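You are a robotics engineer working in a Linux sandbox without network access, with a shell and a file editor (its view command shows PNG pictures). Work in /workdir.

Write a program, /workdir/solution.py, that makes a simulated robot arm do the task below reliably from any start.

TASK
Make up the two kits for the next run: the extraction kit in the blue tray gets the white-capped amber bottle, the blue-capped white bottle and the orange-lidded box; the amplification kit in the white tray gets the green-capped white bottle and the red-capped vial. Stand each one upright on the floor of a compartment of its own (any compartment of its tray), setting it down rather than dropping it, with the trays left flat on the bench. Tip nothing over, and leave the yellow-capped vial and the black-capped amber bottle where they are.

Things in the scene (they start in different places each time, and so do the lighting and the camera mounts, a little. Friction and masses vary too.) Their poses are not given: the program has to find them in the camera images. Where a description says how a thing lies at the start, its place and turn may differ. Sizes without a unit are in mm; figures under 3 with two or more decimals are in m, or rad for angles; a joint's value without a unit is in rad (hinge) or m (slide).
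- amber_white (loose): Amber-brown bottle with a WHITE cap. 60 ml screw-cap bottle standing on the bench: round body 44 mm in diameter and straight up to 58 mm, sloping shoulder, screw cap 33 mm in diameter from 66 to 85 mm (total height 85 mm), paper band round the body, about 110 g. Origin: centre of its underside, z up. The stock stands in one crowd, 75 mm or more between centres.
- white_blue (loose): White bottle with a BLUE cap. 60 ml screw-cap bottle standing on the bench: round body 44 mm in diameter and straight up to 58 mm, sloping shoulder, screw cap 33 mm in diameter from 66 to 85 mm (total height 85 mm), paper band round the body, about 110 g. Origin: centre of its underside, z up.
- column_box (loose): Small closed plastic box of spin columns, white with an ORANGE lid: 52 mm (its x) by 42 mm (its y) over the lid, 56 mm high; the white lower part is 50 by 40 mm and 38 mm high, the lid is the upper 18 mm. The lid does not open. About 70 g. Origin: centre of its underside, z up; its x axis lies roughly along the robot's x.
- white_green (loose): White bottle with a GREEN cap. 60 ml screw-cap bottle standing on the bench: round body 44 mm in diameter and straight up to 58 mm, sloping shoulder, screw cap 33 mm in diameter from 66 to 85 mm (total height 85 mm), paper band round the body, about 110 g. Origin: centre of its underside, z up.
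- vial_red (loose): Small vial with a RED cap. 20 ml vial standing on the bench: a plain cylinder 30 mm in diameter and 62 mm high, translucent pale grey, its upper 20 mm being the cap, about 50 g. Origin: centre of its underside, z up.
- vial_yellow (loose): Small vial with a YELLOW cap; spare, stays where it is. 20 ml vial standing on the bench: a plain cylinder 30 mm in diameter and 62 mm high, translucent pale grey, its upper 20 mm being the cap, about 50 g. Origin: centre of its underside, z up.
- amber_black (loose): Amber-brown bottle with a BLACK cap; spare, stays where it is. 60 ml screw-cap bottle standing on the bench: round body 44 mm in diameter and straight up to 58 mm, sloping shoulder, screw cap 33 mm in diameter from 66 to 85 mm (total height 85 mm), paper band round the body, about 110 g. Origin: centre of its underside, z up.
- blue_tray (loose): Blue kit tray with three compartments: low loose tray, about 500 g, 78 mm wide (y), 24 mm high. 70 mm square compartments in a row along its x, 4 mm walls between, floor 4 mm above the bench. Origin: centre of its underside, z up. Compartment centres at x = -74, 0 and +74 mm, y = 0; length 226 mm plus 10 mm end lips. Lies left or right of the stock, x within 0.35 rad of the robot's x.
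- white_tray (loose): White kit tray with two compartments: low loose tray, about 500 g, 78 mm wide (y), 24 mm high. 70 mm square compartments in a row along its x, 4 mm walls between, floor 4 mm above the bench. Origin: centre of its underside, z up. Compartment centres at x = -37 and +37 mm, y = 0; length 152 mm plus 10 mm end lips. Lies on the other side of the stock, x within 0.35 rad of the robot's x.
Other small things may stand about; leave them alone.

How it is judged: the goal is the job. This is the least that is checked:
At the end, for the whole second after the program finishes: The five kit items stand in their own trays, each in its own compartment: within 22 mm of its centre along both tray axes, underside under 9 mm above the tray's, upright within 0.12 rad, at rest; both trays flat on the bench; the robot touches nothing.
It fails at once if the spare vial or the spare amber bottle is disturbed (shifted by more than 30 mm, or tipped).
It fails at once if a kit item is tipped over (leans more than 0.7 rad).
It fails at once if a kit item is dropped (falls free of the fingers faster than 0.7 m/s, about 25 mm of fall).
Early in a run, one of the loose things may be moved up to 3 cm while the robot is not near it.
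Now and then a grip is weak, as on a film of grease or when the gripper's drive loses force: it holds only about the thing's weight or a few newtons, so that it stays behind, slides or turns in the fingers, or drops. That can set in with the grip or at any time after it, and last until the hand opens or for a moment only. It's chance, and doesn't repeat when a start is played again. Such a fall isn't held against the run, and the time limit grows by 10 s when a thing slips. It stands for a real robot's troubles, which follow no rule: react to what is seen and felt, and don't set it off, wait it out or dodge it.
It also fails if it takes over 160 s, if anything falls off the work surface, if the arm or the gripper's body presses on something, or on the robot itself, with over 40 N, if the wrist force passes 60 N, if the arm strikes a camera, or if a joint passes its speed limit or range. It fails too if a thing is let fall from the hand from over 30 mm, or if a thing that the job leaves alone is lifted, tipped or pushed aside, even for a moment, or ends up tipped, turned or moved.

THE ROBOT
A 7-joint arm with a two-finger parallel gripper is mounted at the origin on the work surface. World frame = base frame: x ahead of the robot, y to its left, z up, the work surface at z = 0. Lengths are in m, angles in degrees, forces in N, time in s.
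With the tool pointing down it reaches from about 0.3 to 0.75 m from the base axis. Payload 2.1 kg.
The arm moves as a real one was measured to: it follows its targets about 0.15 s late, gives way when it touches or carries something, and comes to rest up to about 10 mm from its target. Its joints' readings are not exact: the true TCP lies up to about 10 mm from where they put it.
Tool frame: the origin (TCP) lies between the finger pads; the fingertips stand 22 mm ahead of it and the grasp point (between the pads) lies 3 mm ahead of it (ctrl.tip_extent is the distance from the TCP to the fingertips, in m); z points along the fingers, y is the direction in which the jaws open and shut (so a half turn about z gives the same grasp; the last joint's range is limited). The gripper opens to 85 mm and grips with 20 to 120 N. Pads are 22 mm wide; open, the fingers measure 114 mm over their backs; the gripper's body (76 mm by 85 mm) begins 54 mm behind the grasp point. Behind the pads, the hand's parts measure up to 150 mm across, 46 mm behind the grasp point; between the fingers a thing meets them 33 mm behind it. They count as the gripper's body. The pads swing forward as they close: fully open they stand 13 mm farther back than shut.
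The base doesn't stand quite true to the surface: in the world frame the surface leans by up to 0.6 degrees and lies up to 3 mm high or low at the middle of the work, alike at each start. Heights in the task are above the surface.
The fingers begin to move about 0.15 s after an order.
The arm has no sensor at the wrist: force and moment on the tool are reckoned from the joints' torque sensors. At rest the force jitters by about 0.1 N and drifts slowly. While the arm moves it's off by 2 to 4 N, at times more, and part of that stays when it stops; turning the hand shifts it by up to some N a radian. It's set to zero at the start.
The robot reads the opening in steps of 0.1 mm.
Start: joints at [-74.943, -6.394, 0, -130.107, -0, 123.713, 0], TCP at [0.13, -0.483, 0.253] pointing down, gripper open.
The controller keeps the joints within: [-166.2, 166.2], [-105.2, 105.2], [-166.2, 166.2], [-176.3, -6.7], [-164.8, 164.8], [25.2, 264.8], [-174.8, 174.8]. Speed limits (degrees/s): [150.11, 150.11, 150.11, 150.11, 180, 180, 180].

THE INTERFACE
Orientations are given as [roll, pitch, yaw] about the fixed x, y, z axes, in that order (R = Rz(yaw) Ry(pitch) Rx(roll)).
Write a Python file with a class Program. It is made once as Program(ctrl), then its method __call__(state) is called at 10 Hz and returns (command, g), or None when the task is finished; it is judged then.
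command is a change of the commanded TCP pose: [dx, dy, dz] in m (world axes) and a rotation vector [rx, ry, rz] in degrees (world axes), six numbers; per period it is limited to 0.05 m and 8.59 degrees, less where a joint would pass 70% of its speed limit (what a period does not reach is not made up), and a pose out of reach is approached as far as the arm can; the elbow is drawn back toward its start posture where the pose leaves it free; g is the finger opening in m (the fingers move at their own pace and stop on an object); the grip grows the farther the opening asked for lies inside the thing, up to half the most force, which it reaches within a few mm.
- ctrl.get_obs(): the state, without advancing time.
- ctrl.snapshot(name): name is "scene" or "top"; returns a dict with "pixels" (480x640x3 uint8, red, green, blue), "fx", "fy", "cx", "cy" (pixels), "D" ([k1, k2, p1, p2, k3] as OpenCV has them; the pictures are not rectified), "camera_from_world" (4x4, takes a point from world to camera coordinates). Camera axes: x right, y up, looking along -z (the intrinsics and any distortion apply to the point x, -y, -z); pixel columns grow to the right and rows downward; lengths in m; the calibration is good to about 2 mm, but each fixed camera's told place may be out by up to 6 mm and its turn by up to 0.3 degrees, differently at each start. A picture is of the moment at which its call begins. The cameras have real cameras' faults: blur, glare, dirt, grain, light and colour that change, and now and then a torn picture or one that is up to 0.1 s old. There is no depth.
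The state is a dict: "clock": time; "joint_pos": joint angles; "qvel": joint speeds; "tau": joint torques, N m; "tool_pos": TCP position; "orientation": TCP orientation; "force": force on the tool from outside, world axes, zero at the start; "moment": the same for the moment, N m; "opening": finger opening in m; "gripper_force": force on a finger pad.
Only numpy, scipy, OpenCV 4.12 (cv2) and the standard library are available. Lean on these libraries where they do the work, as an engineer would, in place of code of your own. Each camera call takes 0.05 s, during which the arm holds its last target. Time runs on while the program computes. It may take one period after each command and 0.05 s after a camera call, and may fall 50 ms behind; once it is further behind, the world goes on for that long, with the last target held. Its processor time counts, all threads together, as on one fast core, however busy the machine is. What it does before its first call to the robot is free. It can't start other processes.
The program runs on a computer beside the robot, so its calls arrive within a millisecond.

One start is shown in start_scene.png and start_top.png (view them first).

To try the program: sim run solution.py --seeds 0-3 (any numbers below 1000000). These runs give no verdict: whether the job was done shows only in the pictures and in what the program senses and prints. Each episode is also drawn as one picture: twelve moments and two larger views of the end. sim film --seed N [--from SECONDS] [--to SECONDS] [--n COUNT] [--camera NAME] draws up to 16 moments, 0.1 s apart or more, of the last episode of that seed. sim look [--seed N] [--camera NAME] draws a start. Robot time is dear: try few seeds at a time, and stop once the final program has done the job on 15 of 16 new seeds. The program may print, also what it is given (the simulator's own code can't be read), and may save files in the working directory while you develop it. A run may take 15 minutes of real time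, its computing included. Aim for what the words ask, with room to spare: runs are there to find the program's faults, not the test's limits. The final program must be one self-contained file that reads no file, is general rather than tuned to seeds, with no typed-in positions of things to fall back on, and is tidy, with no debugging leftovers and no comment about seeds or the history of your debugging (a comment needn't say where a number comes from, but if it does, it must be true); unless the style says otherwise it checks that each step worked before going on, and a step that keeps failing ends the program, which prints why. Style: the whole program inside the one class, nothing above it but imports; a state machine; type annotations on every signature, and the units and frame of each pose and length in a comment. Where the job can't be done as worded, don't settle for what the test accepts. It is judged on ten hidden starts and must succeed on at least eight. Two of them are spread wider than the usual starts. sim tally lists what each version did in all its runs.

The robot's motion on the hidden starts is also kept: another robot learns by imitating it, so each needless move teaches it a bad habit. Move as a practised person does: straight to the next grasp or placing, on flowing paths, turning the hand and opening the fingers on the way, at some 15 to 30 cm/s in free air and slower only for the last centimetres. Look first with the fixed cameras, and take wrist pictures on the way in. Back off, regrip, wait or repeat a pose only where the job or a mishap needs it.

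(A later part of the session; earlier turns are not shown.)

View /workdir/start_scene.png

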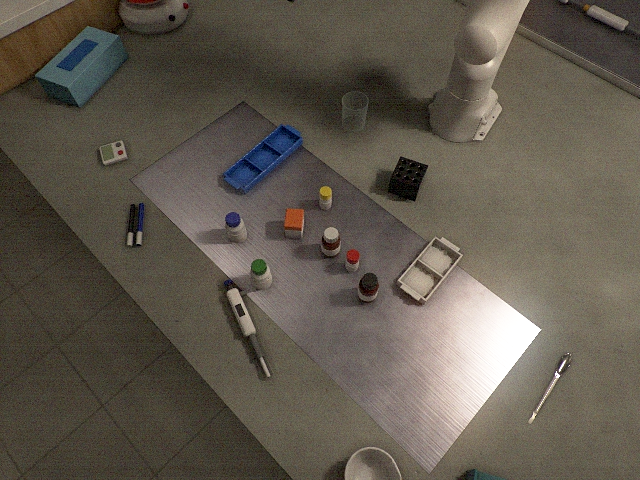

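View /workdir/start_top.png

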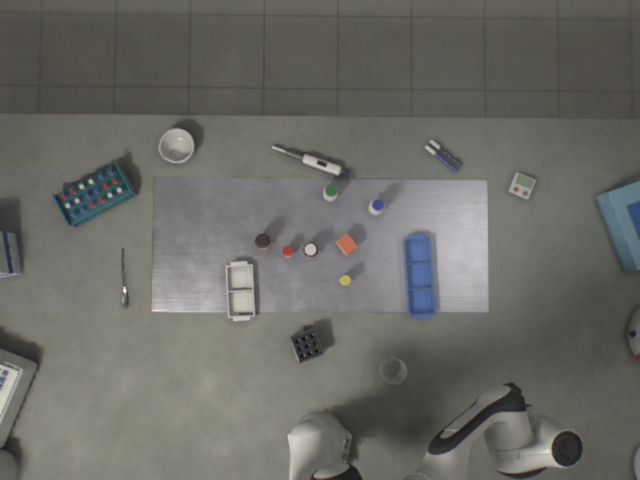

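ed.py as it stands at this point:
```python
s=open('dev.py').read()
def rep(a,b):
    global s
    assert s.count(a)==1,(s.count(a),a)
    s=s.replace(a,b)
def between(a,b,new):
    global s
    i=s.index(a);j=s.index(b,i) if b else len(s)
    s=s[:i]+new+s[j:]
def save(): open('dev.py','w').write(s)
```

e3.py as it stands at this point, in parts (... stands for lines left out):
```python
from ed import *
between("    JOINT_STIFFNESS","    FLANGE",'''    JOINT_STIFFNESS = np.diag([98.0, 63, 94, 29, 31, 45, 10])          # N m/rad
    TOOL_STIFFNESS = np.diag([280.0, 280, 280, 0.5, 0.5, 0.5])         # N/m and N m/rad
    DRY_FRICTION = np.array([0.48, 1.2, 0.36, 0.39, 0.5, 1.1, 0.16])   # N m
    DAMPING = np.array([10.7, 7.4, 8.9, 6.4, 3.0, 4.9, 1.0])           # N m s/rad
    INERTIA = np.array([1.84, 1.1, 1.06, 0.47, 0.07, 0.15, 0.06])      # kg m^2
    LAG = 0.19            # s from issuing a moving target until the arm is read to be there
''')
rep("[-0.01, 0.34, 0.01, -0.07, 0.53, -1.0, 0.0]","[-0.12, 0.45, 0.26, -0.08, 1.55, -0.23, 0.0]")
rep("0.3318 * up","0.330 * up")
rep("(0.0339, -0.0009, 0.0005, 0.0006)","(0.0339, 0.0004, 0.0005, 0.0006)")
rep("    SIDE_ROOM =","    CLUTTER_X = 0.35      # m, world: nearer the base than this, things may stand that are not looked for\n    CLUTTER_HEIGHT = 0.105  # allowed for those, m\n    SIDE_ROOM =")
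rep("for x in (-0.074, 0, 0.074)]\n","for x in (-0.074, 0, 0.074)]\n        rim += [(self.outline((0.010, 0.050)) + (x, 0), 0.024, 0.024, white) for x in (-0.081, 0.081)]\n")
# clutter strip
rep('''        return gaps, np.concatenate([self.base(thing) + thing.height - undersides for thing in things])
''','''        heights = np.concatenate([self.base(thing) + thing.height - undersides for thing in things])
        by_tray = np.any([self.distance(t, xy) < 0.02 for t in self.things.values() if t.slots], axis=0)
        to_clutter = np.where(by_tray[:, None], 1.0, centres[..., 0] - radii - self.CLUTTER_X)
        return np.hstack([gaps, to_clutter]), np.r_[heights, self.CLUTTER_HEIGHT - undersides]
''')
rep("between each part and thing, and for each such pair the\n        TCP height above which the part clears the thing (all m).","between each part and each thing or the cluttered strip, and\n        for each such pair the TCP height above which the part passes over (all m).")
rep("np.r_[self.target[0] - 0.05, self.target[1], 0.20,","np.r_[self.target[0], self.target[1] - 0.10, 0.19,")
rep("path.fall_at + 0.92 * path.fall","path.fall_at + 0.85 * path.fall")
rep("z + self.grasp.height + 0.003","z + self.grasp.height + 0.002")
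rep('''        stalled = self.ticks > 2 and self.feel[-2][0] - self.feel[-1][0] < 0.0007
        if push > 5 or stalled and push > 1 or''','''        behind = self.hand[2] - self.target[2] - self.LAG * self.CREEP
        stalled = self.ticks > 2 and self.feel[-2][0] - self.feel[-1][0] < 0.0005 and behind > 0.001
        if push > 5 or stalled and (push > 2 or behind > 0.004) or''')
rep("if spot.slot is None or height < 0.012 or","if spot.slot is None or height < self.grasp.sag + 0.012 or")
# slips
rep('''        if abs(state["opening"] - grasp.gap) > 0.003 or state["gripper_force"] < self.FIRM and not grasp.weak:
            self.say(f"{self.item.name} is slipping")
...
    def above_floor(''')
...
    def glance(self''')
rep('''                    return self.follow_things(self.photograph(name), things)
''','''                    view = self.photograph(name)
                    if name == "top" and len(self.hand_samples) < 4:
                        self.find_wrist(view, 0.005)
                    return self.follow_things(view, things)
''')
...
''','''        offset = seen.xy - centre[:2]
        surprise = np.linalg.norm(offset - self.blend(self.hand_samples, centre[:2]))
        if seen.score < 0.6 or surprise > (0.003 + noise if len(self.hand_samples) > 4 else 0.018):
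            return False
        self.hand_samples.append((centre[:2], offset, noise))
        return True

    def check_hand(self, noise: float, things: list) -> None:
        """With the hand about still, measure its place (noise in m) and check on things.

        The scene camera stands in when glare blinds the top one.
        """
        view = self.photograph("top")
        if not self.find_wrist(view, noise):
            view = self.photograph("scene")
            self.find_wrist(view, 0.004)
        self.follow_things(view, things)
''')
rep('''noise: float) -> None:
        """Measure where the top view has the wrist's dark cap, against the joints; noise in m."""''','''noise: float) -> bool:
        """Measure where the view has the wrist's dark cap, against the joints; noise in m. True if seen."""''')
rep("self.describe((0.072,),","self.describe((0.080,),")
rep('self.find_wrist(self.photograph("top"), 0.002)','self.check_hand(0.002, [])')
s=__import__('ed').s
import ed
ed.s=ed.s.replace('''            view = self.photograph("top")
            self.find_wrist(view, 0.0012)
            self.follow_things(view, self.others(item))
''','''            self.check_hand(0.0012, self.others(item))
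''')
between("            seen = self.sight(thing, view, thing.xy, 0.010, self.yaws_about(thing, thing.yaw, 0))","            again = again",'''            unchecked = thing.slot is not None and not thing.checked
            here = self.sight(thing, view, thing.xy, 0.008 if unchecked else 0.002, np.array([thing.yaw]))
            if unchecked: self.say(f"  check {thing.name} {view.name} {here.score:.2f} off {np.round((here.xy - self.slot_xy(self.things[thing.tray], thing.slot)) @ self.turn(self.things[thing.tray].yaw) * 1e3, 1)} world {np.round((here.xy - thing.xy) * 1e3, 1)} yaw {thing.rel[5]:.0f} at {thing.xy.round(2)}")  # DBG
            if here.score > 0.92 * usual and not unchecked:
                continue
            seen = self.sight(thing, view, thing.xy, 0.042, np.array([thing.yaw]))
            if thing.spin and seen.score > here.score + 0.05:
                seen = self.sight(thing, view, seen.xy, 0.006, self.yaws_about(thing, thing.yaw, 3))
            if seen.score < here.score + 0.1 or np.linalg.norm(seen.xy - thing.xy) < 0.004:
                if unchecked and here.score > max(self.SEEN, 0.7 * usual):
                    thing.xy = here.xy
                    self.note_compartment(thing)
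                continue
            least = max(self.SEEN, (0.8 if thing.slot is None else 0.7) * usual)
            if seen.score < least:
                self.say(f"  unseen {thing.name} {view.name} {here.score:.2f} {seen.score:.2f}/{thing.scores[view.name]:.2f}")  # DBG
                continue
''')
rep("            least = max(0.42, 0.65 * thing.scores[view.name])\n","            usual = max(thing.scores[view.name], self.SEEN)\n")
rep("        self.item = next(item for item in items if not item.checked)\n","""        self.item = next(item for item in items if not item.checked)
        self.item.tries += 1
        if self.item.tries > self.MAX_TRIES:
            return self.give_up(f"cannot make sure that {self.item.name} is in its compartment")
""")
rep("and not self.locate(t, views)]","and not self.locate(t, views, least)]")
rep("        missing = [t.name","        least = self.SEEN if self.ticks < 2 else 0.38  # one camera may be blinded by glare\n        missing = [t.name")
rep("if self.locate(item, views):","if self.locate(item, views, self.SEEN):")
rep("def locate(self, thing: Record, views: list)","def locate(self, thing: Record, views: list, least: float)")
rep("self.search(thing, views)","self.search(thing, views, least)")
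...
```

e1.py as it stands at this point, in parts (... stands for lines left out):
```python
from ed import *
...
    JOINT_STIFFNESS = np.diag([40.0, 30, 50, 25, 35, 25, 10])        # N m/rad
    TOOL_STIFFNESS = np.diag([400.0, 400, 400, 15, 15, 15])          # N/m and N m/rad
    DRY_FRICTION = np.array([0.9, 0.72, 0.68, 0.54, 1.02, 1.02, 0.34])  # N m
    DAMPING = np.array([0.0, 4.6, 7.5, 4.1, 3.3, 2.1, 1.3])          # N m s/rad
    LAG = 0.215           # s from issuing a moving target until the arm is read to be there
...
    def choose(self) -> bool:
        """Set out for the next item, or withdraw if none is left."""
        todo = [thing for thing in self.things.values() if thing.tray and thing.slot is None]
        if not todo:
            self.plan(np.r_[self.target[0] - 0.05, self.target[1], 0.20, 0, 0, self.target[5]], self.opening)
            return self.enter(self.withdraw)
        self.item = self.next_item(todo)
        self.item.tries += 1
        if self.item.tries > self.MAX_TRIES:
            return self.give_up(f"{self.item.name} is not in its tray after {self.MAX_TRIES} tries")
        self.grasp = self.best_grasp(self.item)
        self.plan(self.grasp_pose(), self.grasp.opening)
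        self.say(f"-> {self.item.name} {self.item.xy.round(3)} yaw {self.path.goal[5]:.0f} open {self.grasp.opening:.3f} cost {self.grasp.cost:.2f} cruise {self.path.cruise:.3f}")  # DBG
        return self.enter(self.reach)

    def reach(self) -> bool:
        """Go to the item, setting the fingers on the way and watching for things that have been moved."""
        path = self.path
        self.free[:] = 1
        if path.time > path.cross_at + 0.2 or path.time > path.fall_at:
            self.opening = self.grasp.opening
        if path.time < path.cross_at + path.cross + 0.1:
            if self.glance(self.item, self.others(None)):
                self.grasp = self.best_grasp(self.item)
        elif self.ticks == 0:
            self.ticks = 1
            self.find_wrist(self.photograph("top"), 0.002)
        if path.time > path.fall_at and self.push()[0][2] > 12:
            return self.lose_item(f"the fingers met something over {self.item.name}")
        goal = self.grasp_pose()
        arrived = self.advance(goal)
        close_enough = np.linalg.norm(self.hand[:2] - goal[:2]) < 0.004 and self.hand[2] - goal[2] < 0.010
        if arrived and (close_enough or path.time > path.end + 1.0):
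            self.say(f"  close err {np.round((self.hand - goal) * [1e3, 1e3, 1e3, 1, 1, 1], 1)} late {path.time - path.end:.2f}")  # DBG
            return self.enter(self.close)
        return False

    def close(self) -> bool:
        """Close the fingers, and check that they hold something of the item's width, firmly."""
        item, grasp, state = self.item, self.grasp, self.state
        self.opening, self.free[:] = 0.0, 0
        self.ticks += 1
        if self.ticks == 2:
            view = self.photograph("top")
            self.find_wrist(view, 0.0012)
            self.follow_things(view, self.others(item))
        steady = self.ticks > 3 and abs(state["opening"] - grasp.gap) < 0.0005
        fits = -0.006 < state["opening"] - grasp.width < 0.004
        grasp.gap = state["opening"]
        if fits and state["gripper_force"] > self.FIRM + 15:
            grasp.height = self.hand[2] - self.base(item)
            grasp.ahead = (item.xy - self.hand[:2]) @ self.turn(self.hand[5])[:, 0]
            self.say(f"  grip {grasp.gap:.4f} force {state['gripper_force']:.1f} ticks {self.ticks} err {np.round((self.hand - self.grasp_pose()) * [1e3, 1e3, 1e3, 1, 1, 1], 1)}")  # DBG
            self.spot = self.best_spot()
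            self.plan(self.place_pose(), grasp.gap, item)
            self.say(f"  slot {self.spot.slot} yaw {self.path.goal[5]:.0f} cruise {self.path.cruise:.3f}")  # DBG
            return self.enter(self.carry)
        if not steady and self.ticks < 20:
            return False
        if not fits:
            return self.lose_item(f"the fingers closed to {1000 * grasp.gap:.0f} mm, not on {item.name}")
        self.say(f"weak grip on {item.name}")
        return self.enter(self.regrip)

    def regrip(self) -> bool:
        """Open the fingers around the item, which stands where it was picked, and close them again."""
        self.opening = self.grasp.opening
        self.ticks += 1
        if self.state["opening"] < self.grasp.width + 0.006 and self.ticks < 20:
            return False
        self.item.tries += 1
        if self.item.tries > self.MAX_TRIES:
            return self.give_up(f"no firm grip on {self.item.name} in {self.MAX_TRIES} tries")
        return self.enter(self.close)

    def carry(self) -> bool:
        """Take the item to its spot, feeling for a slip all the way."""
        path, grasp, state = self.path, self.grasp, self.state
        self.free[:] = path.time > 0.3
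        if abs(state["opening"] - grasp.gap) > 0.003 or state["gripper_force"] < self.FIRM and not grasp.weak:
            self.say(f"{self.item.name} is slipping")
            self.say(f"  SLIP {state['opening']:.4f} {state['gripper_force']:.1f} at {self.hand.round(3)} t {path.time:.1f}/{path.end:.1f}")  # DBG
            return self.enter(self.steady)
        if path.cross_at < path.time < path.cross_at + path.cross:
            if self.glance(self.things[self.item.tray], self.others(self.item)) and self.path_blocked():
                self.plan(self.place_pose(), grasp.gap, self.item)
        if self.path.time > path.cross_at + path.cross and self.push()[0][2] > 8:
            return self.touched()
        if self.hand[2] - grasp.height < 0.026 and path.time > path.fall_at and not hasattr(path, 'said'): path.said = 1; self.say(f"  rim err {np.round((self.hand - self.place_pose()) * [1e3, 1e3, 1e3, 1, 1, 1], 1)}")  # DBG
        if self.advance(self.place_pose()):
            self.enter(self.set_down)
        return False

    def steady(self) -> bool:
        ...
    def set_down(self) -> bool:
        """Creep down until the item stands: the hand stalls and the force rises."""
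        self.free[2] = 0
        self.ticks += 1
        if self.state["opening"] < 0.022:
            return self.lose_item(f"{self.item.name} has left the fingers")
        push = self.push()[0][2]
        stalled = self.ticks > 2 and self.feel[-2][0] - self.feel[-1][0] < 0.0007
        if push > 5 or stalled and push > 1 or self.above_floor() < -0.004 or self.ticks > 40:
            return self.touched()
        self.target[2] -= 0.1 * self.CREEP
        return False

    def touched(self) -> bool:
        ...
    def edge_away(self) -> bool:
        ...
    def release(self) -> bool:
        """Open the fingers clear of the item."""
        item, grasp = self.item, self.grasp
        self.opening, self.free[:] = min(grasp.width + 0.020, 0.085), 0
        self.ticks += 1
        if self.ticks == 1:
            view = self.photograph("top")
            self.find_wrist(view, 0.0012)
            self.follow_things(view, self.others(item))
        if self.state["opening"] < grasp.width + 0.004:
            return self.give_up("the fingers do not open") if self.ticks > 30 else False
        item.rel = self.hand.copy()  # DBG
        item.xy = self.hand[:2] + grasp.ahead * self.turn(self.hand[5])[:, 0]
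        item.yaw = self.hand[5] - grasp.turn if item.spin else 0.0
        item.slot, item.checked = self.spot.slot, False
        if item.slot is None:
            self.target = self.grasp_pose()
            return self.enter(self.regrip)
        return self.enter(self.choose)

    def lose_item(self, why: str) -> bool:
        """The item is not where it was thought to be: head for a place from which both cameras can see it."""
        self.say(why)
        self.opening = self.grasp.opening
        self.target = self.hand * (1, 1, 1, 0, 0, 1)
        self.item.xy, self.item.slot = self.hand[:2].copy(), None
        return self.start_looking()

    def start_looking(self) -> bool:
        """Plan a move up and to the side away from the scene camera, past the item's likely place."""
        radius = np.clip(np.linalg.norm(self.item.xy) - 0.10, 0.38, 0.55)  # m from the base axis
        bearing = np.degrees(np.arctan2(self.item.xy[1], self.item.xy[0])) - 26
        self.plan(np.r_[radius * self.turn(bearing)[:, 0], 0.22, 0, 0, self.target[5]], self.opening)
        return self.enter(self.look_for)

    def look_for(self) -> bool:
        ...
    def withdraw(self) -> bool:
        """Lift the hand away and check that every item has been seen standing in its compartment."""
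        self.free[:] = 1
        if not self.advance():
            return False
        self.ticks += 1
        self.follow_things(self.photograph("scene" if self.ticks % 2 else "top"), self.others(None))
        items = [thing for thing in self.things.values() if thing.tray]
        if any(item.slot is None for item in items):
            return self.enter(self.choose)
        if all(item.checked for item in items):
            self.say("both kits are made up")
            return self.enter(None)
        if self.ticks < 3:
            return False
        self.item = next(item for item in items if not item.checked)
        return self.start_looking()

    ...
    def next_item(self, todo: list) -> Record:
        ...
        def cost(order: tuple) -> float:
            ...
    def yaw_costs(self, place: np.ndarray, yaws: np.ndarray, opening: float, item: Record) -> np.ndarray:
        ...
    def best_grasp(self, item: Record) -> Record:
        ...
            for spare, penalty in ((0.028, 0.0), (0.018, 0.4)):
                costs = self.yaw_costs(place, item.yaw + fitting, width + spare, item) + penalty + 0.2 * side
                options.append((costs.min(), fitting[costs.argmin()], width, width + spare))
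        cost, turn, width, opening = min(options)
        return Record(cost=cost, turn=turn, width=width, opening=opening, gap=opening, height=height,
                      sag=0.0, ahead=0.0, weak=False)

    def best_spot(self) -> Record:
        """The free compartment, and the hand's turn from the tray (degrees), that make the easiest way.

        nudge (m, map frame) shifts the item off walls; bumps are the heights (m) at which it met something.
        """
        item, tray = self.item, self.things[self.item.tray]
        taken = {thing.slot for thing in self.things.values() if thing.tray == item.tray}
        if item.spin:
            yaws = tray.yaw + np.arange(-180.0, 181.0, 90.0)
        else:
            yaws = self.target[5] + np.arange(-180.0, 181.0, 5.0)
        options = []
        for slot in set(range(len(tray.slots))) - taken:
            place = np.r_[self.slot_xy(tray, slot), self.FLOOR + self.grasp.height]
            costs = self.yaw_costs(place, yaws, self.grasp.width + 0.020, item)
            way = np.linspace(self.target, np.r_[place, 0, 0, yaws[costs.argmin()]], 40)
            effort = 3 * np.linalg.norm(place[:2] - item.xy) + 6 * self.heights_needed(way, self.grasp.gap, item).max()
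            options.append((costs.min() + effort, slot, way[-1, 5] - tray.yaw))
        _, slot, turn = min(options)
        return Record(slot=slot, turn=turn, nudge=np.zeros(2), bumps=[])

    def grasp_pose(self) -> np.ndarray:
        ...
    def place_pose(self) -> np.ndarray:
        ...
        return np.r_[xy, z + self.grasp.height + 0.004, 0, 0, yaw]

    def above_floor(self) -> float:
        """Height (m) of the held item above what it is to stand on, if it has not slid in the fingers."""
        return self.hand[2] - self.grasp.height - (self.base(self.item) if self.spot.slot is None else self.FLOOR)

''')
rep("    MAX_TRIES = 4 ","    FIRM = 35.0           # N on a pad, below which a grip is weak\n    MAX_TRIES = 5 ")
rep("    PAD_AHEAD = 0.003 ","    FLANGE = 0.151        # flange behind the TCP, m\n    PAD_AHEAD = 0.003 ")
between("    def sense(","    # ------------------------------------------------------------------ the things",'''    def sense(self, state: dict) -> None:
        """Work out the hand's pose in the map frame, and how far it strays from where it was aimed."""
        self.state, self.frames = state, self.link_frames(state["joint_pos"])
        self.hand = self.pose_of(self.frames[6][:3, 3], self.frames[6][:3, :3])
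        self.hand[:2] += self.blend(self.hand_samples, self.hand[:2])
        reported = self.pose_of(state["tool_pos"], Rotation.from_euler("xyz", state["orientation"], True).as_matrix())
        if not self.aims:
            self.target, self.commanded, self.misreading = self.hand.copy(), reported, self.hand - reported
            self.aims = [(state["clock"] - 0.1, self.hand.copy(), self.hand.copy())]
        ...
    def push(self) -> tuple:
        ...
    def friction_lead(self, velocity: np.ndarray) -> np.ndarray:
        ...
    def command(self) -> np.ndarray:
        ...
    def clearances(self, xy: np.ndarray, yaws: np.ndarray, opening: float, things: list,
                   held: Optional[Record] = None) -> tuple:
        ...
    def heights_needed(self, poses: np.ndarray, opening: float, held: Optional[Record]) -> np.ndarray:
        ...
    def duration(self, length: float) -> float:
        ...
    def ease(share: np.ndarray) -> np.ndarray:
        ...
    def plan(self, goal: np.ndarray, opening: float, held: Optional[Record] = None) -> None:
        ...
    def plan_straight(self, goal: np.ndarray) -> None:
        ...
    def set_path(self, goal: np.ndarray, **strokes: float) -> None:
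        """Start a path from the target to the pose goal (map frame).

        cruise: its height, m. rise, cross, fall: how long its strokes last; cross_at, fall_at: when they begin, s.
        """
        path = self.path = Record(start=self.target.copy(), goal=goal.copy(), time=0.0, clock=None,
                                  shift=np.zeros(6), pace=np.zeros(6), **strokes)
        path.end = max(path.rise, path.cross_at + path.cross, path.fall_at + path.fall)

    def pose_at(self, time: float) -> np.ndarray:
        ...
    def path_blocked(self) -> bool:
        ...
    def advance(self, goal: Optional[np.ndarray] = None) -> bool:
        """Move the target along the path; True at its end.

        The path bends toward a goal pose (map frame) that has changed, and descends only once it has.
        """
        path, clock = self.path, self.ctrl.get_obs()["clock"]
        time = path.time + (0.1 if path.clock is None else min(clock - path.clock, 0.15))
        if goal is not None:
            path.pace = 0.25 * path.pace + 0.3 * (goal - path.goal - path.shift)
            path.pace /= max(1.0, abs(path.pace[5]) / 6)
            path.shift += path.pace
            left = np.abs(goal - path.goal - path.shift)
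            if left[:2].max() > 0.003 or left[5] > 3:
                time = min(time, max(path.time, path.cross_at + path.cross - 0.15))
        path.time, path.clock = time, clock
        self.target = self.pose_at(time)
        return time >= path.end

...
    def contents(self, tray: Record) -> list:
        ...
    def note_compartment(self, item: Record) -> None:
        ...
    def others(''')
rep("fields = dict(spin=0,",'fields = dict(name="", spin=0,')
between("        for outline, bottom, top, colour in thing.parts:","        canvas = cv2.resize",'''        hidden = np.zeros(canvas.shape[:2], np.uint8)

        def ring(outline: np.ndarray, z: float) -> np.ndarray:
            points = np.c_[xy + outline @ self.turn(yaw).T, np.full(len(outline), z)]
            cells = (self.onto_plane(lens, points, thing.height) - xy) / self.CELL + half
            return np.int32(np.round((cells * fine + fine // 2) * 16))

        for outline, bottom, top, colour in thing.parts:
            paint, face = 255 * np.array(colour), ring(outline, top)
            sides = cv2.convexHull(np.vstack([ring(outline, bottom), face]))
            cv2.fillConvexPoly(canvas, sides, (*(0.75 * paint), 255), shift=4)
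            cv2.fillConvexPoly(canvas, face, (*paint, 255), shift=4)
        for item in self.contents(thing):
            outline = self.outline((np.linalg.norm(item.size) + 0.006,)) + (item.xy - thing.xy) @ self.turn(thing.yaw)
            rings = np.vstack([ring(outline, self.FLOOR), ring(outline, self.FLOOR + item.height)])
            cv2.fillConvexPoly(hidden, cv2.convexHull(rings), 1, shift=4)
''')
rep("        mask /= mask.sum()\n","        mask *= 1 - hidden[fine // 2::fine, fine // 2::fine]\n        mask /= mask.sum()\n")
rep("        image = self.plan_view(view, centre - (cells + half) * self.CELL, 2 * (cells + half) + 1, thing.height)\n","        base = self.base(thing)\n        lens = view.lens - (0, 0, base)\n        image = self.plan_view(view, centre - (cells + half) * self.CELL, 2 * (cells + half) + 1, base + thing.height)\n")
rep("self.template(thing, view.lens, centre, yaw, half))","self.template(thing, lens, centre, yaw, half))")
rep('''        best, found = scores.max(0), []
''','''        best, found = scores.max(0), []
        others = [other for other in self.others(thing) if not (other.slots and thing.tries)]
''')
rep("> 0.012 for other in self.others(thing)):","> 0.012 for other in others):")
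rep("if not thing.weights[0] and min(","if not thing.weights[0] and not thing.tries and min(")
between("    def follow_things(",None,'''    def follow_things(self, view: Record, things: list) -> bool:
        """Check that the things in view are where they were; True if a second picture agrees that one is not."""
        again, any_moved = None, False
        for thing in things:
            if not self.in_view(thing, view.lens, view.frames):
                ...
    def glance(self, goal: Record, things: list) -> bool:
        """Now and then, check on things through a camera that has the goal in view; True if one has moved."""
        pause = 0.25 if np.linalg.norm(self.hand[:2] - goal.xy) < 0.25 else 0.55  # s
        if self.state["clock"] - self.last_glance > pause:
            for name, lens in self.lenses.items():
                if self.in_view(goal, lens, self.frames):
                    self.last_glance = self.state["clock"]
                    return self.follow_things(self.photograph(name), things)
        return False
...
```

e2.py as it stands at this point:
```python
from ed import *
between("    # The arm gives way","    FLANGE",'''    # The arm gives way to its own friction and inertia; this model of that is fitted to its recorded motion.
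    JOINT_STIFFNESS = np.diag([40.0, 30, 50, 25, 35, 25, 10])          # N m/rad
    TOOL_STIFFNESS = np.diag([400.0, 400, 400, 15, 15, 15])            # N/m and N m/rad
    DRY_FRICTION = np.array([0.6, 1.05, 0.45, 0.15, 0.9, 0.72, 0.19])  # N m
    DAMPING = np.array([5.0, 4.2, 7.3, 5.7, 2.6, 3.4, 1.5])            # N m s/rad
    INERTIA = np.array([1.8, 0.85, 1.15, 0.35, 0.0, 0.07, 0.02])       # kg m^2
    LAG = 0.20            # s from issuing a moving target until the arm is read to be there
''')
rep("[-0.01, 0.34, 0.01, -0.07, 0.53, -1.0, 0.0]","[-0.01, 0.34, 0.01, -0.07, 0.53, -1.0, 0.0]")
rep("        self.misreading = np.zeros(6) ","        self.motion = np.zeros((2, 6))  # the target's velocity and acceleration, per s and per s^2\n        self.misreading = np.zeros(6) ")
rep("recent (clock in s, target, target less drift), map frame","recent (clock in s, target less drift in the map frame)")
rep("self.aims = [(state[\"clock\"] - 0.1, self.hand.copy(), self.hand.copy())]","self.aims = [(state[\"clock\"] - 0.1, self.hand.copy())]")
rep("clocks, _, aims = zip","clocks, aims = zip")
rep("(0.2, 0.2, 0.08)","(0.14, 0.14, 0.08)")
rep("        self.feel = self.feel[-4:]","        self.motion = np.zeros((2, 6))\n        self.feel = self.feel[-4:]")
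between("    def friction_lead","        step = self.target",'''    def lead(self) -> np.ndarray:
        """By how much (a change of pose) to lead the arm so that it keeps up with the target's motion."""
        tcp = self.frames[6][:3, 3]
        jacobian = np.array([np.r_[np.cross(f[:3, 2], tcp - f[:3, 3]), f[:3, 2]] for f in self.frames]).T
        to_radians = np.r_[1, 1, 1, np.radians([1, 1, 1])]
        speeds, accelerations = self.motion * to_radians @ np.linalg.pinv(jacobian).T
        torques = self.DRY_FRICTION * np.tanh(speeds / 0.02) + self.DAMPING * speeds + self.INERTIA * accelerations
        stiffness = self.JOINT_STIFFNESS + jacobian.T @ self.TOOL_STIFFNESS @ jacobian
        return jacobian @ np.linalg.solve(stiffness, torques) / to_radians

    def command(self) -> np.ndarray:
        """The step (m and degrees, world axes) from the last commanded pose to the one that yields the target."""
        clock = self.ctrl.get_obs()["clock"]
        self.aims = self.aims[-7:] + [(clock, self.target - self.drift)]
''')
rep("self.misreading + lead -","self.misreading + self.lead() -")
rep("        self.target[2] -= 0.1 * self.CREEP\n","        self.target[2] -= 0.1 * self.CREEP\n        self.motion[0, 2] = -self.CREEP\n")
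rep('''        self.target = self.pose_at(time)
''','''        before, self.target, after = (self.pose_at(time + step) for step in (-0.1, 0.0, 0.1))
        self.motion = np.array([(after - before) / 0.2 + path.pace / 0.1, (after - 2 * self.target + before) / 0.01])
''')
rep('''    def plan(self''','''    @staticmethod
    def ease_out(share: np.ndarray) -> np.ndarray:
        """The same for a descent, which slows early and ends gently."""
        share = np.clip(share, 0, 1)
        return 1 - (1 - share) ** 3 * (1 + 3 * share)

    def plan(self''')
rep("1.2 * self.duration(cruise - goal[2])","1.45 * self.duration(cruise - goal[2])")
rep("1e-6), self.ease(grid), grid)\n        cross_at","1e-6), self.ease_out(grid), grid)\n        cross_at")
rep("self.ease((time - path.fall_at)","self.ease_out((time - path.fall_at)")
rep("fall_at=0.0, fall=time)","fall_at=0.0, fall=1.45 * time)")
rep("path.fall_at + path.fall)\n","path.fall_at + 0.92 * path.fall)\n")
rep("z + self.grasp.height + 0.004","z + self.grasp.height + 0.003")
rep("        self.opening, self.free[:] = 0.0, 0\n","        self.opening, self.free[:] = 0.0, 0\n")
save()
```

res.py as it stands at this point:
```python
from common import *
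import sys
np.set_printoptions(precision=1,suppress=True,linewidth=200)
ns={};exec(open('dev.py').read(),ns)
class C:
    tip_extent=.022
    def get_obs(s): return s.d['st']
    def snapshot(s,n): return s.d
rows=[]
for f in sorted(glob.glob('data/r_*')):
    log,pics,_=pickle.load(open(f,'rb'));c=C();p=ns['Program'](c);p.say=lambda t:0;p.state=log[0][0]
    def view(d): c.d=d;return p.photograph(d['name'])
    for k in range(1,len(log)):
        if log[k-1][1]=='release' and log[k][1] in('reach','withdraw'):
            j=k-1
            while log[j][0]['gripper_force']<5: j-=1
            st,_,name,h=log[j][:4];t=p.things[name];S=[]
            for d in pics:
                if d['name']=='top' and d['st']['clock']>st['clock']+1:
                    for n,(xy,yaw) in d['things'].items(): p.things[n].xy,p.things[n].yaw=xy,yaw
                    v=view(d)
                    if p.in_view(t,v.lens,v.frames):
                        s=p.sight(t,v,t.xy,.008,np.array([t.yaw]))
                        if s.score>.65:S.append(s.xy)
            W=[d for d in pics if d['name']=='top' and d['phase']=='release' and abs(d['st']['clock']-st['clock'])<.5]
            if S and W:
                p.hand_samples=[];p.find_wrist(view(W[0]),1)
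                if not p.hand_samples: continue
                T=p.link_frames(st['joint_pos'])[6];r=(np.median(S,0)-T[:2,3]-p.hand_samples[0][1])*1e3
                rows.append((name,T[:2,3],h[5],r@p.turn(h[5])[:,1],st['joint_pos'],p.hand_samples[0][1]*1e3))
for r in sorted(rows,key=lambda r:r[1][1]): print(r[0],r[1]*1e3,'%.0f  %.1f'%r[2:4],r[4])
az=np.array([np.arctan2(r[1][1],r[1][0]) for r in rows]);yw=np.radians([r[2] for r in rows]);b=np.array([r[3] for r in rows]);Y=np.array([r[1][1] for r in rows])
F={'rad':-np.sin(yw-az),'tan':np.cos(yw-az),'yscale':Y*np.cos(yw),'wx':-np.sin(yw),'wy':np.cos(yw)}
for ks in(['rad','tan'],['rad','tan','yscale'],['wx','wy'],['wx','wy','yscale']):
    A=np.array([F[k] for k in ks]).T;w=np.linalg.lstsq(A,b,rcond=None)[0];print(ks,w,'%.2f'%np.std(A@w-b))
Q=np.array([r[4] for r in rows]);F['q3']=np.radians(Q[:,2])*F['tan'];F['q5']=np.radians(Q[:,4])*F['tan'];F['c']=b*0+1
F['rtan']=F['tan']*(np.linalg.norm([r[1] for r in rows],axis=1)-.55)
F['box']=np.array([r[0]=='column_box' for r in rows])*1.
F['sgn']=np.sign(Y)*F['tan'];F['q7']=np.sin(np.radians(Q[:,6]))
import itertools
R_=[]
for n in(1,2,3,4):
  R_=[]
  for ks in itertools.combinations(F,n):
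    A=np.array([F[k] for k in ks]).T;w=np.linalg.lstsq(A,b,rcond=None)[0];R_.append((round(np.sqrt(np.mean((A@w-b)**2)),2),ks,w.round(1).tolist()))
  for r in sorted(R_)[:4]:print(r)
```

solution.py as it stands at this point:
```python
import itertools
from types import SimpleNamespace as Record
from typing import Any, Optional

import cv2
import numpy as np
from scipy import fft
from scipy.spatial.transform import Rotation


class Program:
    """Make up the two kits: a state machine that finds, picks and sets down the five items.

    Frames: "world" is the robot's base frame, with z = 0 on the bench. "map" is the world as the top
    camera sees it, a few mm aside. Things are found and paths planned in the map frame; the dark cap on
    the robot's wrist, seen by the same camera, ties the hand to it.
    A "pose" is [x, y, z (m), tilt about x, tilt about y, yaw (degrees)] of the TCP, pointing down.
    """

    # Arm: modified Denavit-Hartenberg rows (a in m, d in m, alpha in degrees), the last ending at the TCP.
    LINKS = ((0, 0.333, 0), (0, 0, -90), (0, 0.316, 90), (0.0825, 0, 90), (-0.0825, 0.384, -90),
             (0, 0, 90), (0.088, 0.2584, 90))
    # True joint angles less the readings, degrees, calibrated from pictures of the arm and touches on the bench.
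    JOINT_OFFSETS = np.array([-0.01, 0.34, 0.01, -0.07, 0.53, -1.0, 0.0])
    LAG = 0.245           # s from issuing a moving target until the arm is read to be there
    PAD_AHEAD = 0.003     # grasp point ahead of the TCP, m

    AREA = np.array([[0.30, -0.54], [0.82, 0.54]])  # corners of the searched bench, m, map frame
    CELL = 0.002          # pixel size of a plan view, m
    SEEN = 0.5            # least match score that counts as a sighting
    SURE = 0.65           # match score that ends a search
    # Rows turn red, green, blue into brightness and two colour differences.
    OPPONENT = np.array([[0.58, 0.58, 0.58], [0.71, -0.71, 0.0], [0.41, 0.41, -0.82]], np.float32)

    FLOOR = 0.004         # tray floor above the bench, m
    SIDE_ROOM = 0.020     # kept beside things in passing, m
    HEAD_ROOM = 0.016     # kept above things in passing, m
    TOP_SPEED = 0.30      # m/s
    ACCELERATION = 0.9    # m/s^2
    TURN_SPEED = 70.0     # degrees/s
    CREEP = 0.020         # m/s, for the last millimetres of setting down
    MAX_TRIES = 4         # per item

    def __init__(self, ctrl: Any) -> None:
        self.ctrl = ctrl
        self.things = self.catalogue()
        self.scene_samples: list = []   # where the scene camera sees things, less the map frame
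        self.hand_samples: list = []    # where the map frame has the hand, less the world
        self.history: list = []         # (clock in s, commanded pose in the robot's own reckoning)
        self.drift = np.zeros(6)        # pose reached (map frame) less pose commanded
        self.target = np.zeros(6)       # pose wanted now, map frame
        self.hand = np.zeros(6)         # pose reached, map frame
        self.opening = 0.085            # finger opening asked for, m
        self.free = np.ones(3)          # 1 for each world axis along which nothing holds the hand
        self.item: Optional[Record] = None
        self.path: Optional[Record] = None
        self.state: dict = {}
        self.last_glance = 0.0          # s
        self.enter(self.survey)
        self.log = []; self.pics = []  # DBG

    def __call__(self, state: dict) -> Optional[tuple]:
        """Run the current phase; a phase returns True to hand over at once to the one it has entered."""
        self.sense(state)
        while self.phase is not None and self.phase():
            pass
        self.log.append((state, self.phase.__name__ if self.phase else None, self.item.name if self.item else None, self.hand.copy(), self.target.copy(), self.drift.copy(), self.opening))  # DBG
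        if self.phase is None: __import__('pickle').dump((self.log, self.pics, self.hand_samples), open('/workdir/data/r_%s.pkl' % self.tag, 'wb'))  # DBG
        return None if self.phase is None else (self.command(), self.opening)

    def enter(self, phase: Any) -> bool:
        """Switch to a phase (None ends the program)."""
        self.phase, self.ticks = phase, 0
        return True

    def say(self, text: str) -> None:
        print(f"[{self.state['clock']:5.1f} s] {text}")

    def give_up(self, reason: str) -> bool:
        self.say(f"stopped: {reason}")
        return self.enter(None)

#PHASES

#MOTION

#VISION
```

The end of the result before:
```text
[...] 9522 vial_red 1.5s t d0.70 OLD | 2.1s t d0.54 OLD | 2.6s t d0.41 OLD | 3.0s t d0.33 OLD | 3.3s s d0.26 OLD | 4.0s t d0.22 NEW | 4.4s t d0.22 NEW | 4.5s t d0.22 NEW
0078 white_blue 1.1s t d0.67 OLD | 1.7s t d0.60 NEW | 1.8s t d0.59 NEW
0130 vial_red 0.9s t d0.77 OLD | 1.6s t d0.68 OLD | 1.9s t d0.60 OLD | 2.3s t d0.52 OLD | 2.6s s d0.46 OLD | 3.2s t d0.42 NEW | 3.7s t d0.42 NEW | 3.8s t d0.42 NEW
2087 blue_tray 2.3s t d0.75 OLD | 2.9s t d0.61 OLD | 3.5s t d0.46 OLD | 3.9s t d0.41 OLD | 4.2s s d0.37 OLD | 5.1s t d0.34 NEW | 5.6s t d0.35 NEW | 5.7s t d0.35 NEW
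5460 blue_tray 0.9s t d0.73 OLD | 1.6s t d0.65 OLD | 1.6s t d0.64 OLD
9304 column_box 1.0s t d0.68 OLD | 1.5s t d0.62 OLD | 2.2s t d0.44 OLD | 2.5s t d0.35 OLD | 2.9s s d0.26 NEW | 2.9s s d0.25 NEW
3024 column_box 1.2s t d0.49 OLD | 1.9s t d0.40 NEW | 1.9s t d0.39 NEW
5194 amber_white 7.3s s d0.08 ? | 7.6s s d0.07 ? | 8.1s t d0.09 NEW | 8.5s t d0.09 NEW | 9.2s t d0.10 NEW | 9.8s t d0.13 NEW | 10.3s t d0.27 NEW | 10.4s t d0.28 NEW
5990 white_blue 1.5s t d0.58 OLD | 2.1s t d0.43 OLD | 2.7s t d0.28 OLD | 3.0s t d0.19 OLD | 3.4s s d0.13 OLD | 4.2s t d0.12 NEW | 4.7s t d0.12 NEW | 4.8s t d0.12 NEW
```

```bash
cd /workdir; cat > e4.py <<'E'
from ed import *
rep("[-0.12, 0.45, 0.26, -0.08, 1.55, -0.23, 0.0]","[-0.05, 0.39, 0.22, -0.19, 1.3, -0.15, 0.0]")
rep("0.330 * up","0.3315 * up")
rep("    MAX_TRIES = 5 ","    EARLY = 15.0          # s during which things are watched most closely for being moved\n    MAX_TRIES = 5 ")
rep("self.target[1] - 0.10, 0.19,","self.target[1] - aside, 0.19,")
rep("        if not todo:\n","        if not todo:\n            aside = 0.10 if self.target[1] > 0 else 0.04  # m, out of the scene camera's way\n")
between("        self.item = self.next_item(todo)","    def close(",'''        self.item = self.next_item(todo)
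        self.grasp = self.best_grasp(self.item)
        self.plan(self.grasp_pose(), self.grasp.opening)
        self.say(f"-> {self.item.name} {self.item.xy.round(3)} yaw {self.path.goal[5]:.0f} open {self.grasp.opening:.3f} cost {self.grasp.cost:.2f} cruise {self.path.cruise:.3f}")  # DBG
        return self.attempt(self.reach)

    def attempt(self, phase: Callable[[], bool]) -> bool:
        """Enter a phase as one more try with the item, unless it has had too many."""
        self.item.tries += 1
        if self.item.tries > self.MAX_TRIES:
            return self.give_up(f"{self.item.name} is not seen in its compartment after {self.MAX_TRIES} tries")
        return self.enter(phase)

    def regrip(self) -> bool:
        """Take a fresh grip on the item, which stands between the fingers."""
        self.opening = self.grasp.opening
        self.plan_straight(self.grasp_pose())
        return self.attempt(self.reach)

    def reach(self) -> bool:
        """Go to the item, setting the fingers on the way and watching for things that have been moved."""
        path, moved = self.path, False
        self.free[:] = 1
        if path.time > min(path.cross_at + 0.2, path.fall_at):
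            self.opening = self.grasp.opening
        if path.time < path.cross_at + path.cross:
            moved = self.glance(self.item, self.others(None))
        elif self.ticks == 0:
            self.ticks = 1
            moved = self.check_hand(0.002, self.others(None))
        if moved:
            self.review_grasp()
        if path.time > path.fall_at + 0.4 and self.push()[0][2] > 10:
            return self.lose_item(f"the fingers met something over {self.item.name}")
        goal = self.grasp_pose()
        arrived = self.advance(goal)
        ready = (np.linalg.norm(self.hand[:2] - goal[:2]) < 0.004 and self.hand[2] - goal[2] < 0.010
                 and self.state["opening"] > self.grasp.width + 0.006)
        if arrived and ready:
            self.say(f"  close err {np.round((self.hand - goal) * [1e3, 1e3, 1e3, 1, 1, 1], 1)} late {path.time - path.end:.2f}")  # DBG
            return self.enter(self.close)
        if path.time > path.end + 3.0:
            return self.lose_item(f"the hand does not get to {self.item.name}")
        return False

''')
rep("            grasp.height = self.hand[2] - self.base(item)\n","            grasp.height, grasp.sag, grasp.weak = self.hand[2] - self.base(item), 0.0, False\n")
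rep("        return self.enter(self.regrip)\n\n    def regrip","        return self.regrip()\n\n    def regrip")
between('''    def regrip(self) -> bool:
        """Open''',"    def carry(","")
rep('''        if item.slot is None:
            self.target = self.grasp_pose()
            return self.enter(self.regrip)
        return self.enter(self.choose)''','''        return self.regrip() if item.slot is None else self.enter(self.choose)''')
rep("or self.above_floor() < -0.004 or self.ticks > 40:","or self.above_floor() < lowest or self.ticks > 40:")
rep("        behind = self.hand[2]","        lowest = -0.001 if self.spot.slot is None else -0.005  # m; a weak grip may slide without any push\n        behind = self.hand[2]")
rep("        self.item.tries += 1\n        if self.item.tries > self.MAX_TRIES:\n            return self.give_up(f\"cannot make sure that {self.item.name} is in its compartment\")\n        return self.start_looking()","        self.plan_lookout()\n        return self.attempt(self.look_for)")
rep("        return self.start_looking()\n\n    def start_looking(self) -> bool:","        self.plan_lookout()\n        return self.enter(self.look_for)\n\n    def plan_lookout(self) -> None:")
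rep("self.target[5]], self.opening)\n        return self.enter(self.look_for)\n","self.target[5]], self.opening)\n")
rep('''    def best_spot(''','''    def review_grasp(self) -> None:
        """After something has been moved, change the grasp if another has become clearly better."""
        pose, other = self.grasp_pose(), self.best_grasp(self.item)
        if other.cost < self.yaw_costs(pose[:3], pose[5:], self.grasp.opening, self.item)[0] - 0.3:
            self.grasp = other

    def best_spot(''')
rep("from typing import Any, Optional","from typing import Any, Callable, Optional")
rep("def enter(self, phase: Any)","def enter(self, phase: Optional[Callable[[], bool]])")
rep("time=0.0, clock=None,","time=0.0,")
rep('''        path, clock = self.path, self.ctrl.get_obs()["clock"]
        time = path.time + (0.1 if path.clock is None else min(clock - path.clock, 0.15))
''','''        path = self.path
        time = path.time + self.PERIOD
''')
rep("time = min(time, max(path.time, path.cross_at + path.cross - 0.15))","time = min(time, path.cross_at + path.cross - 0.15)")
rep("        path.time, path.clock = time, clock\n","        path.time = time\n")
rep("for step in (-0.1, 0.0, 0.1))","for step in (-self.PERIOD, 0.0, self.PERIOD))")
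rep("np.array([(after - before) / 0.2 + path.pace / 0.1, (after - 2 * self.target + before) / 0.01])","np.array([((after - before) / 2 + path.pace) / self.PERIOD,\n                                (after - 2 * self.target + before) / self.PERIOD ** 2])")
rep("0.1 * self.CREEP","self.PERIOD * self.CREEP")
rep('state["clock"] - 0.1,','state["clock"] - self.PERIOD,')
rep("    FLANGE =","    PERIOD = 0.1          # s\n    FLANGE =")
rep("TOP_SPEED = 0.30","TOP_SPEED = 0.31")
rep("def check_hand(self, noise: float, things: list) -> None:","def check_hand(self, noise: float, things: list) -> bool:")
rep("measure its place (noise in m) and check on things.","measure its place (noise in m) and check on things; True if one has moved.")
rep("        self.follow_things(view, things)\n","        return self.follow_things(view, things)\n")
rep('''lens: np.ndarray, frames: list) -> bool:
        """Whether the arm, taken as a chain of balls, leaves the thing clear as seen from lens (m, world)."""''','''lens: np.ndarray, frames: list, margin: float) -> bool:
        """Whether sight lines from lens (m, world) to the thing miss the arm, a chain of balls, by margin (m)."""''')
rep("radii + 0.02","radii + margin")
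rep("self.in_view(thing, view.lens, view.frames):","self.in_view(thing, view.lens, view.frames, -0.05 if thing.tray and thing.slot is None else 0.0):")
between('''        """Now and then, check on things through''',None,'''        """Now and then, check on things through the camera that best has the goal in view; True if one has moved."""
        clock, near = self.state["clock"], np.linalg.norm(self.hand[:2] - goal.xy) < 0.25
        if clock < self.EARLY:
            pause = 0.25 if near else 0.7  # s
        else:
            pause = 1.0 if near else np.inf
        if clock - self.last_glance < pause:
            return False
        name = next((name for name, lens in self.lenses.items() if self.in_view(goal, lens, self.frames, 0.015)), None)
        if name is None and clock > self.EARLY:
            return False
        self.last_glance = clock
        view = self.photograph(name or "scene")
        if name == "top" and len(self.hand_samples) < 4:
            self.find_wrist(view, 0.005)
        return self.follow_things(view, things)
''')
save()
E
python3 e4.py; rm old/*; mv data/r_* old/; sed -i 's/p.in_view(t,v.lens,v.frames)/p.in_view(t,v.lens,v.frames,.02)/' res.py
cat > inj.py <<'E'
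# development only: make the program's beliefs wrong, to exercise its recovery branches
s=open('dev.py').read().replace('class Program:','class Base:')
s+='''
class Program(Base):
    n=0; done=set()
    def __call__(self,state):
        r=super().__call__(state)
        if r is None: return r
        ph=self.phase.__name__; n=sum(t.slot is not None for t in self.things.values())
        def once(k):
            if k in self.done: return False
            self.done.add(k); self.say('INJECT '+k); return True
        if n==0 and ph=='carry' and self.path.time<.15 and once('let go at lift-off'): self.cut=3
        if n==1 and ph=='carry' and once('tray belief off'): self.spot.nudge=self.turn(self.things[self.item.tray].yaw)@np.array([0,.0]); self.grasp.ahead+=(.016 if self.item.size[0]>.04 else .024)
        if n==3 and ph=='carry' and self.path.time>self.path.fall_at and self.above_floor()<.022 and once('let go over compartment'): self.cut=3
        if getattr(self,'cut',0):
            self.cut-=1; return r[0],self.grasp.width+.012
        return r
'''
open('dev_inj.py','w').write(s)
E
python3 inj.py; sim run dev_inj.py --seeds 14-16 > o.txt 2>&1; grep -v -e '  wrist ' -e '  slot' -e 'rim err' -e 'close err'  o.txt | cut -c1-150
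```

```text
seed 14: stopped at 16.42 s: the program stopped with an error, or used up its computing time (16.42 s, 1.12 s of it while the program computed)
  peaks (forces smoothed over 0.04 s; joint_speed as a share of its limit): {'wrist_N': 20.41, 'joint_speed': 0.36}
  printed:
    Traceback (most recent call last):
      File "/workdir/dev_inj.py", line 1024, in __call__
        r=super().__call__(state)
      File "/workdir/dev_inj.py", line 86, in __call__
        while self.phase is not None and self.phase():
                                         ~~~~~~~~~~^^
      File "/workdir/dev_inj.py", line 244, in set_down
        push = self.push()[0][2]
               ~~~~~~~~~^^
      File "/workdir/dev_inj.py", line 484, in push
        _, force, moment = self.feel[int(np.argmin([felt[1][2] for felt in self.feel]))]
                                         ~~~~~~~~~^^^^^^^^^^^^^^^^^^^^^^^^^^^^^^^^^^^^
    ValueError: attempt to get argmin of an empty sequence
    [  0.0 s] tag 4491
    [  0.0 s] -> column_box [ 0.534 -0.237] yaw -35 open 0.070 cost 0.56 cruise 0.149
    [  4.1 s]   unseen column_box top 0.18 0.29/0.93
    [  5.1 s]   grip 0.0409 force 62.5 ticks 5 err [ 0.2 -1.8  1.8 -0.2 -0.2 -0.1]
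    [  5.1 s] INJECT let go at lift-off
    [  5.3 s] the grip on column_box has slipped
    [  5.3 s]   SLIP 0.0468 0.0 at [  0.534  -0.24    0.057  -0.17   -0.157 -35.559] t 0.2/1.5
    [  5.3 s]   steady 0.0468 0.0 [  0.534  -0.24    0.057  -0.17   -0.157 -35.559]
    [  5.4 s]   steady 0.0540 0.0 [ 5.3400e-01 -2.4000e-01  6.6000e-02 -1.5000e-02 -2.0400e-01 -3.5537e+01]
    [  5.5 s]   steady 0.0540 0.0 [  0.535  -0.242   0.072  -0.327  -0.449 -35.565]
    [  5.6 s] the grip on column_box has slipped
    [  5.6 s]   SLIP 0.0482 0.0 at [  0.534  -0.241   0.069  -0.364  -0.046 -35.481] t 0.1/0.4
    [  5.6 s]   steady 0.0482 0.0 [  0.534  -0.241   0.069  -0.364  -0.046 -35.481]
    [  5.7 s]   steady 0.0403 63.2 [  0.534  -0.241   0.067  -0.512   0.048 -35.377]
    [  5.8 s]   steady 0.0403 63.5 [  0.534  -0.242   0.067  -0.55    0.098 -35.474]
    [  5.9 s] white_tray is 15 mm from where it was
    [  5.9 s]   scene 0.85 dyaw -0.0 hand dist 0.50
    [  7.1 s]   touch set_down 1 dz 10.8 push 10.5 err [ 0.3 -1.3  8.8 -0.5  0.1 -0.1]
    [  7.1 s]   unseen amber_white top -0.12 0.40/0.86
    [  7.8 s]   unseen amber_white top -0.11 0.38/0.86
    [  7.9 s]   unseen amber_white top -0.10 0.38/0.86
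    [  8.3 s]   grip 0.0409 force 62.4 ticks 5 err [-0.1 -0.5  0.3 -0.1  0.2 -0.5]
    [ 10.5 s]   touch set_down 5 dz -0.6 push 5.2 err [-1.3  0.5 -2.6  0.3 -0.1 -0.6]
    [ 10.7 s] -> amber_white [ 0.535 -0.14 ] yaw -5 open 0.072 cost 0.01 cruise 0.129
    [ 12.9 s]   check column_box top 0.92 off [ 2.6 -0.9] world [ 3. -1.] yaw -6 at [ 0.5  -0.34]
    [ 13.9 s]   grip 0.0418 force 60.7 ticks 5 err [ 0.1 -0.2  1.3  0.4 -0.1  0.2]
    [ 13.9 s] INJECT tray belief off
    [ 15.9 s]   touch carry 0 dz 14.4 push 13.2 err [-3.8  1.8 12.4 -0.4 -0.3 -0.1]
    [ 15.9 s] amber_white met something 14 mm above the floor
seed 15: stopped at 18.80 s: the program stopped with an error, or used up its computing time (18.8 s, 0.85 s of it while the program computed)
  peaks (forces smoothed over 0.04 s; joint_speed as a share of its limit): {'wrist_N': 22.75, 'joint_speed': 0.27}
  printed:
    Traceback (most recent call last):
      File "/workdir/dev_inj.py", line 1024, in __call__
        r=super().__call__(state)
      File "/workdir/dev_inj.py", line 86, in __call__
        while self.phase is not None and self.phase():
                                         ~~~~~~~~~~^^
      File "/workdir/dev_inj.py", line 244, in set_down
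        push = self.push()[0][2]
               ~~~~~~~~~^^
      File "/workdir/dev_inj.py", line 484, in push
        _, force, moment = self.feel[int(np.argmin([felt[1][2] for felt in self.feel]))]
                                         ~~~~~~~~~^^^^^^^^^^^^^^^^^^^^^^^^^^^^^^^^^^^^
    ValueError: attempt to get argmin of an empty sequence
    [  0.0 s] tag 5113
    [  0.0 s] -> column_box [0.433 0.129] yaw 36 open 0.070 cost 0.72 cruise 0.149
    [  2.8 s] white_blue is 27 mm from where it was
    [  2.8 s]   top 0.90 dyaw 0.0 hand dist 0.54
    [  6.0 s]   grip 0.0409 force 62.2 ticks 5 err [ 0.4 -0.3  1.2  0.4 -0.1  0.2]
    [  6.0 s] INJECT let go at lift-off
    [  6.2 s] the grip on column_box has slipped
    [  6.2 s]   SLIP 0.0469 0.0 at [ 0.434  0.128  0.057  0.405 -0.168 36.364] t 0.2/3.2
    [  6.2 s]   steady 0.0469 0.0 [ 0.434  0.128  0.057  0.405 -0.168 36.364]
    [  6.2 s]   steady 0.0540 0.0 [ 0.435  0.127  0.066  0.419 -0.16  36.078]
    [  6.3 s]   steady 0.0540 0.0 [ 0.437  0.126  0.072  0.309 -0.672 36.103]
    [  6.5 s] the grip on column_box has slipped
    [  6.5 s]   SLIP 0.0482 0.0 at [ 0.435  0.128  0.069  0.225 -0.257 36.35 ] t 0.1/0.4
    [  6.5 s]   steady 0.0482 0.0 [ 0.435  0.128  0.069  0.225 -0.257 36.35 ]
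    [  6.5 s]   steady 0.0403 62.3 [ 0.434  0.128  0.068  0.201 -0.21  36.427]
    [  6.7 s]   steady 0.0403 63.2 [ 0.435  0.128  0.067  0.158 -0.239 36.447]
    [  7.0 s]   touch carry 0 dz 12.0 push 18.5 err [ 1.5 -0.8 10.  -0.  -0.3  0.2]
    [  8.2 s]   grip 0.0409 force 62.3 ticks 5 err [ 0.  -0.5  1.   0.  -0.2 -0.3]
    [ 12.1 s]   touch set_down 4 dz 0.0 push 8.6 err [-0.6  2.7 -2.   0.2 -0.1 -0.2]
    [ 12.3 s] -> amber_white [ 0.555 -0.065] yaw 10 open 0.072 cost 0.15 cruise 0.129
    [ 13.9 s]   check column_box top 0.92 off [5.6 1.3] world [ 4.8 -0.9] yaw -10 at [ 0.42 -0.41]
    [ 15.9 s]   grip 0.0418 force 60.7 ticks 5 err [ 0.6 -0.6  1.2  0.3 -0.   0.2]
    [ 15.9 s] INJECT tray belief off
    [ 18.3 s]   touch carry 0 dz 15.8 push 14.2 err [-2.9  0.6 13.8 -0.5  0.2 -0.4]
    [ 18.3 s] amber_white met something 16 mm above the floor
seed 16: stopped at 16.67 s: the program stopped with an error, or used up its computing time (16.67 s, 1.92 s of it while the program computed)
  peaks (forces smoothed over 0.04 s; joint_speed as a share of its limit): {'wrist_N': 21.52, 'joint_speed': 0.28}
  printed:
    Traceback (most recent call last):
      File "/workdir/dev_inj.py", line 1024, in __call__
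        r=super().__call__(state)
      File "/workdir/dev_inj.py", line 86, in __call__
        while self.phase is not None and self.phase():
                                         ~~~~~~~~~~^^
      File "/workdir/dev_inj.py", line 244, in set_down
        push = self.push()[0][2]
               ~~~~~~~~~^^
      File "/workdir/dev_inj.py", line 484, in push
        _, force, moment = self.feel[int(np.argmin([felt[1][2] for felt in self.feel]))]
                                         ~~~~~~~~~^^^^^^^^^^^^^^^^^^^^^^^^^^^^^^^^^^^^
    ValueError: attempt to get argmin of an empty sequence
    [  0.0 s] tag 2075
    [  0.0 s] -> white_green [ 0.448 -0.078] yaw -40 open 0.072 cost 0.32 cruise 0.149
    [  5.0 s] blue_tray is 30 mm from where it was
    [  5.0 s]   scene 0.58 dyaw 0.1 hand dist 0.40
    [  6.1 s]   grip 0.0414 force 60.7 ticks 5 err [ 1.3  0.4  0.5  0.4 -0.   0.2]
    [  6.1 s] INJECT let go at lift-off
    [  6.3 s] the grip on white_green has slipped
    [  6.3 s]   SLIP 0.0473 0.0 at [  0.449  -0.079   0.065   0.349  -0.075 -39.993] t 0.2/2.0
    [  6.3 s]   steady 0.0473 0.0 [  0.449  -0.079   0.065   0.349  -0.075 -39.993]
    [  6.4 s]   steady 0.0559 0.0 [  0.449  -0.08    0.074   0.329  -0.106 -40.162]
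    [  6.5 s]   steady 0.0559 0.0 [ 4.5100e-01 -8.0000e-02  8.1000e-02 -1.6000e-02 -5.3800e-01 -4.0069e+01]
    [  6.6 s] the grip on white_green has slipped
    [  6.6 s]   SLIP 0.0501 0.0 at [  0.449  -0.079   0.077   0.086  -0.08  -39.957] t 0.1/0.4
    [  6.6 s]   steady 0.0501 0.0 [  0.449  -0.079   0.077   0.086  -0.08  -39.957]
    [  6.7 s]   steady 0.0397 58.9 [ 4.4900e-01 -7.9000e-02  7.5000e-02  1.2000e-01 -1.2000e-02 -3.9983e+01]
    [  6.8 s]   steady 0.0393 59.2 [ 4.4900e-01 -7.9000e-02  7.6000e-02  3.4000e-02 -5.4000e-02 -3.9966e+01]
    [  7.1 s]   touch carry 0 dz 12.7 push 11.0 err [ 0.6 -0.2 10.7 -0.2  0.   0.2]
    [  8.4 s]   grip 0.0415 force 60.7 ticks 5 err [ 0.5 -0.5  0.  -0.1  0.  -0.2]
    [ 11.1 s]   touch set_down 5 dz -0.5 push 5.9 err [-1.4  1.5 -2.5 -0.1  0.  -0.2]
    [ 11.4 s] -> vial_red [ 0.537 -0.124] yaw -40 open 0.058 cost 0.12 cruise 0.133
    [ 13.4 s]   check white_green top 0.79 off [-0.2 -3.9] world [-0.1 -3.7] yaw -40 at [ 0.48 -0.29]
    [ 14.5 s]   grip 0.0283 force 59.0 ticks 5 err [-0.3  0.3  0.7  0.5 -0.1  0.2]
    [ 14.5 s] INJECT tray belief off
    [ 16.2 s]   touch carry 0 dz 16.2 push 10.9 err [ 0.8  0.4 14.2 -0.5 -0.3 -0.3]
    [ 16.2 s] vial_red met something 16 mm above the floor
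seed 14 drawn, picture: /workdir/pics/film_45_14.png
seed 15 drawn, picture: /workdir/pics/film_45_15.png
seed 16 drawn, picture: /workdir/pics/film_45_16.png
3 run
```

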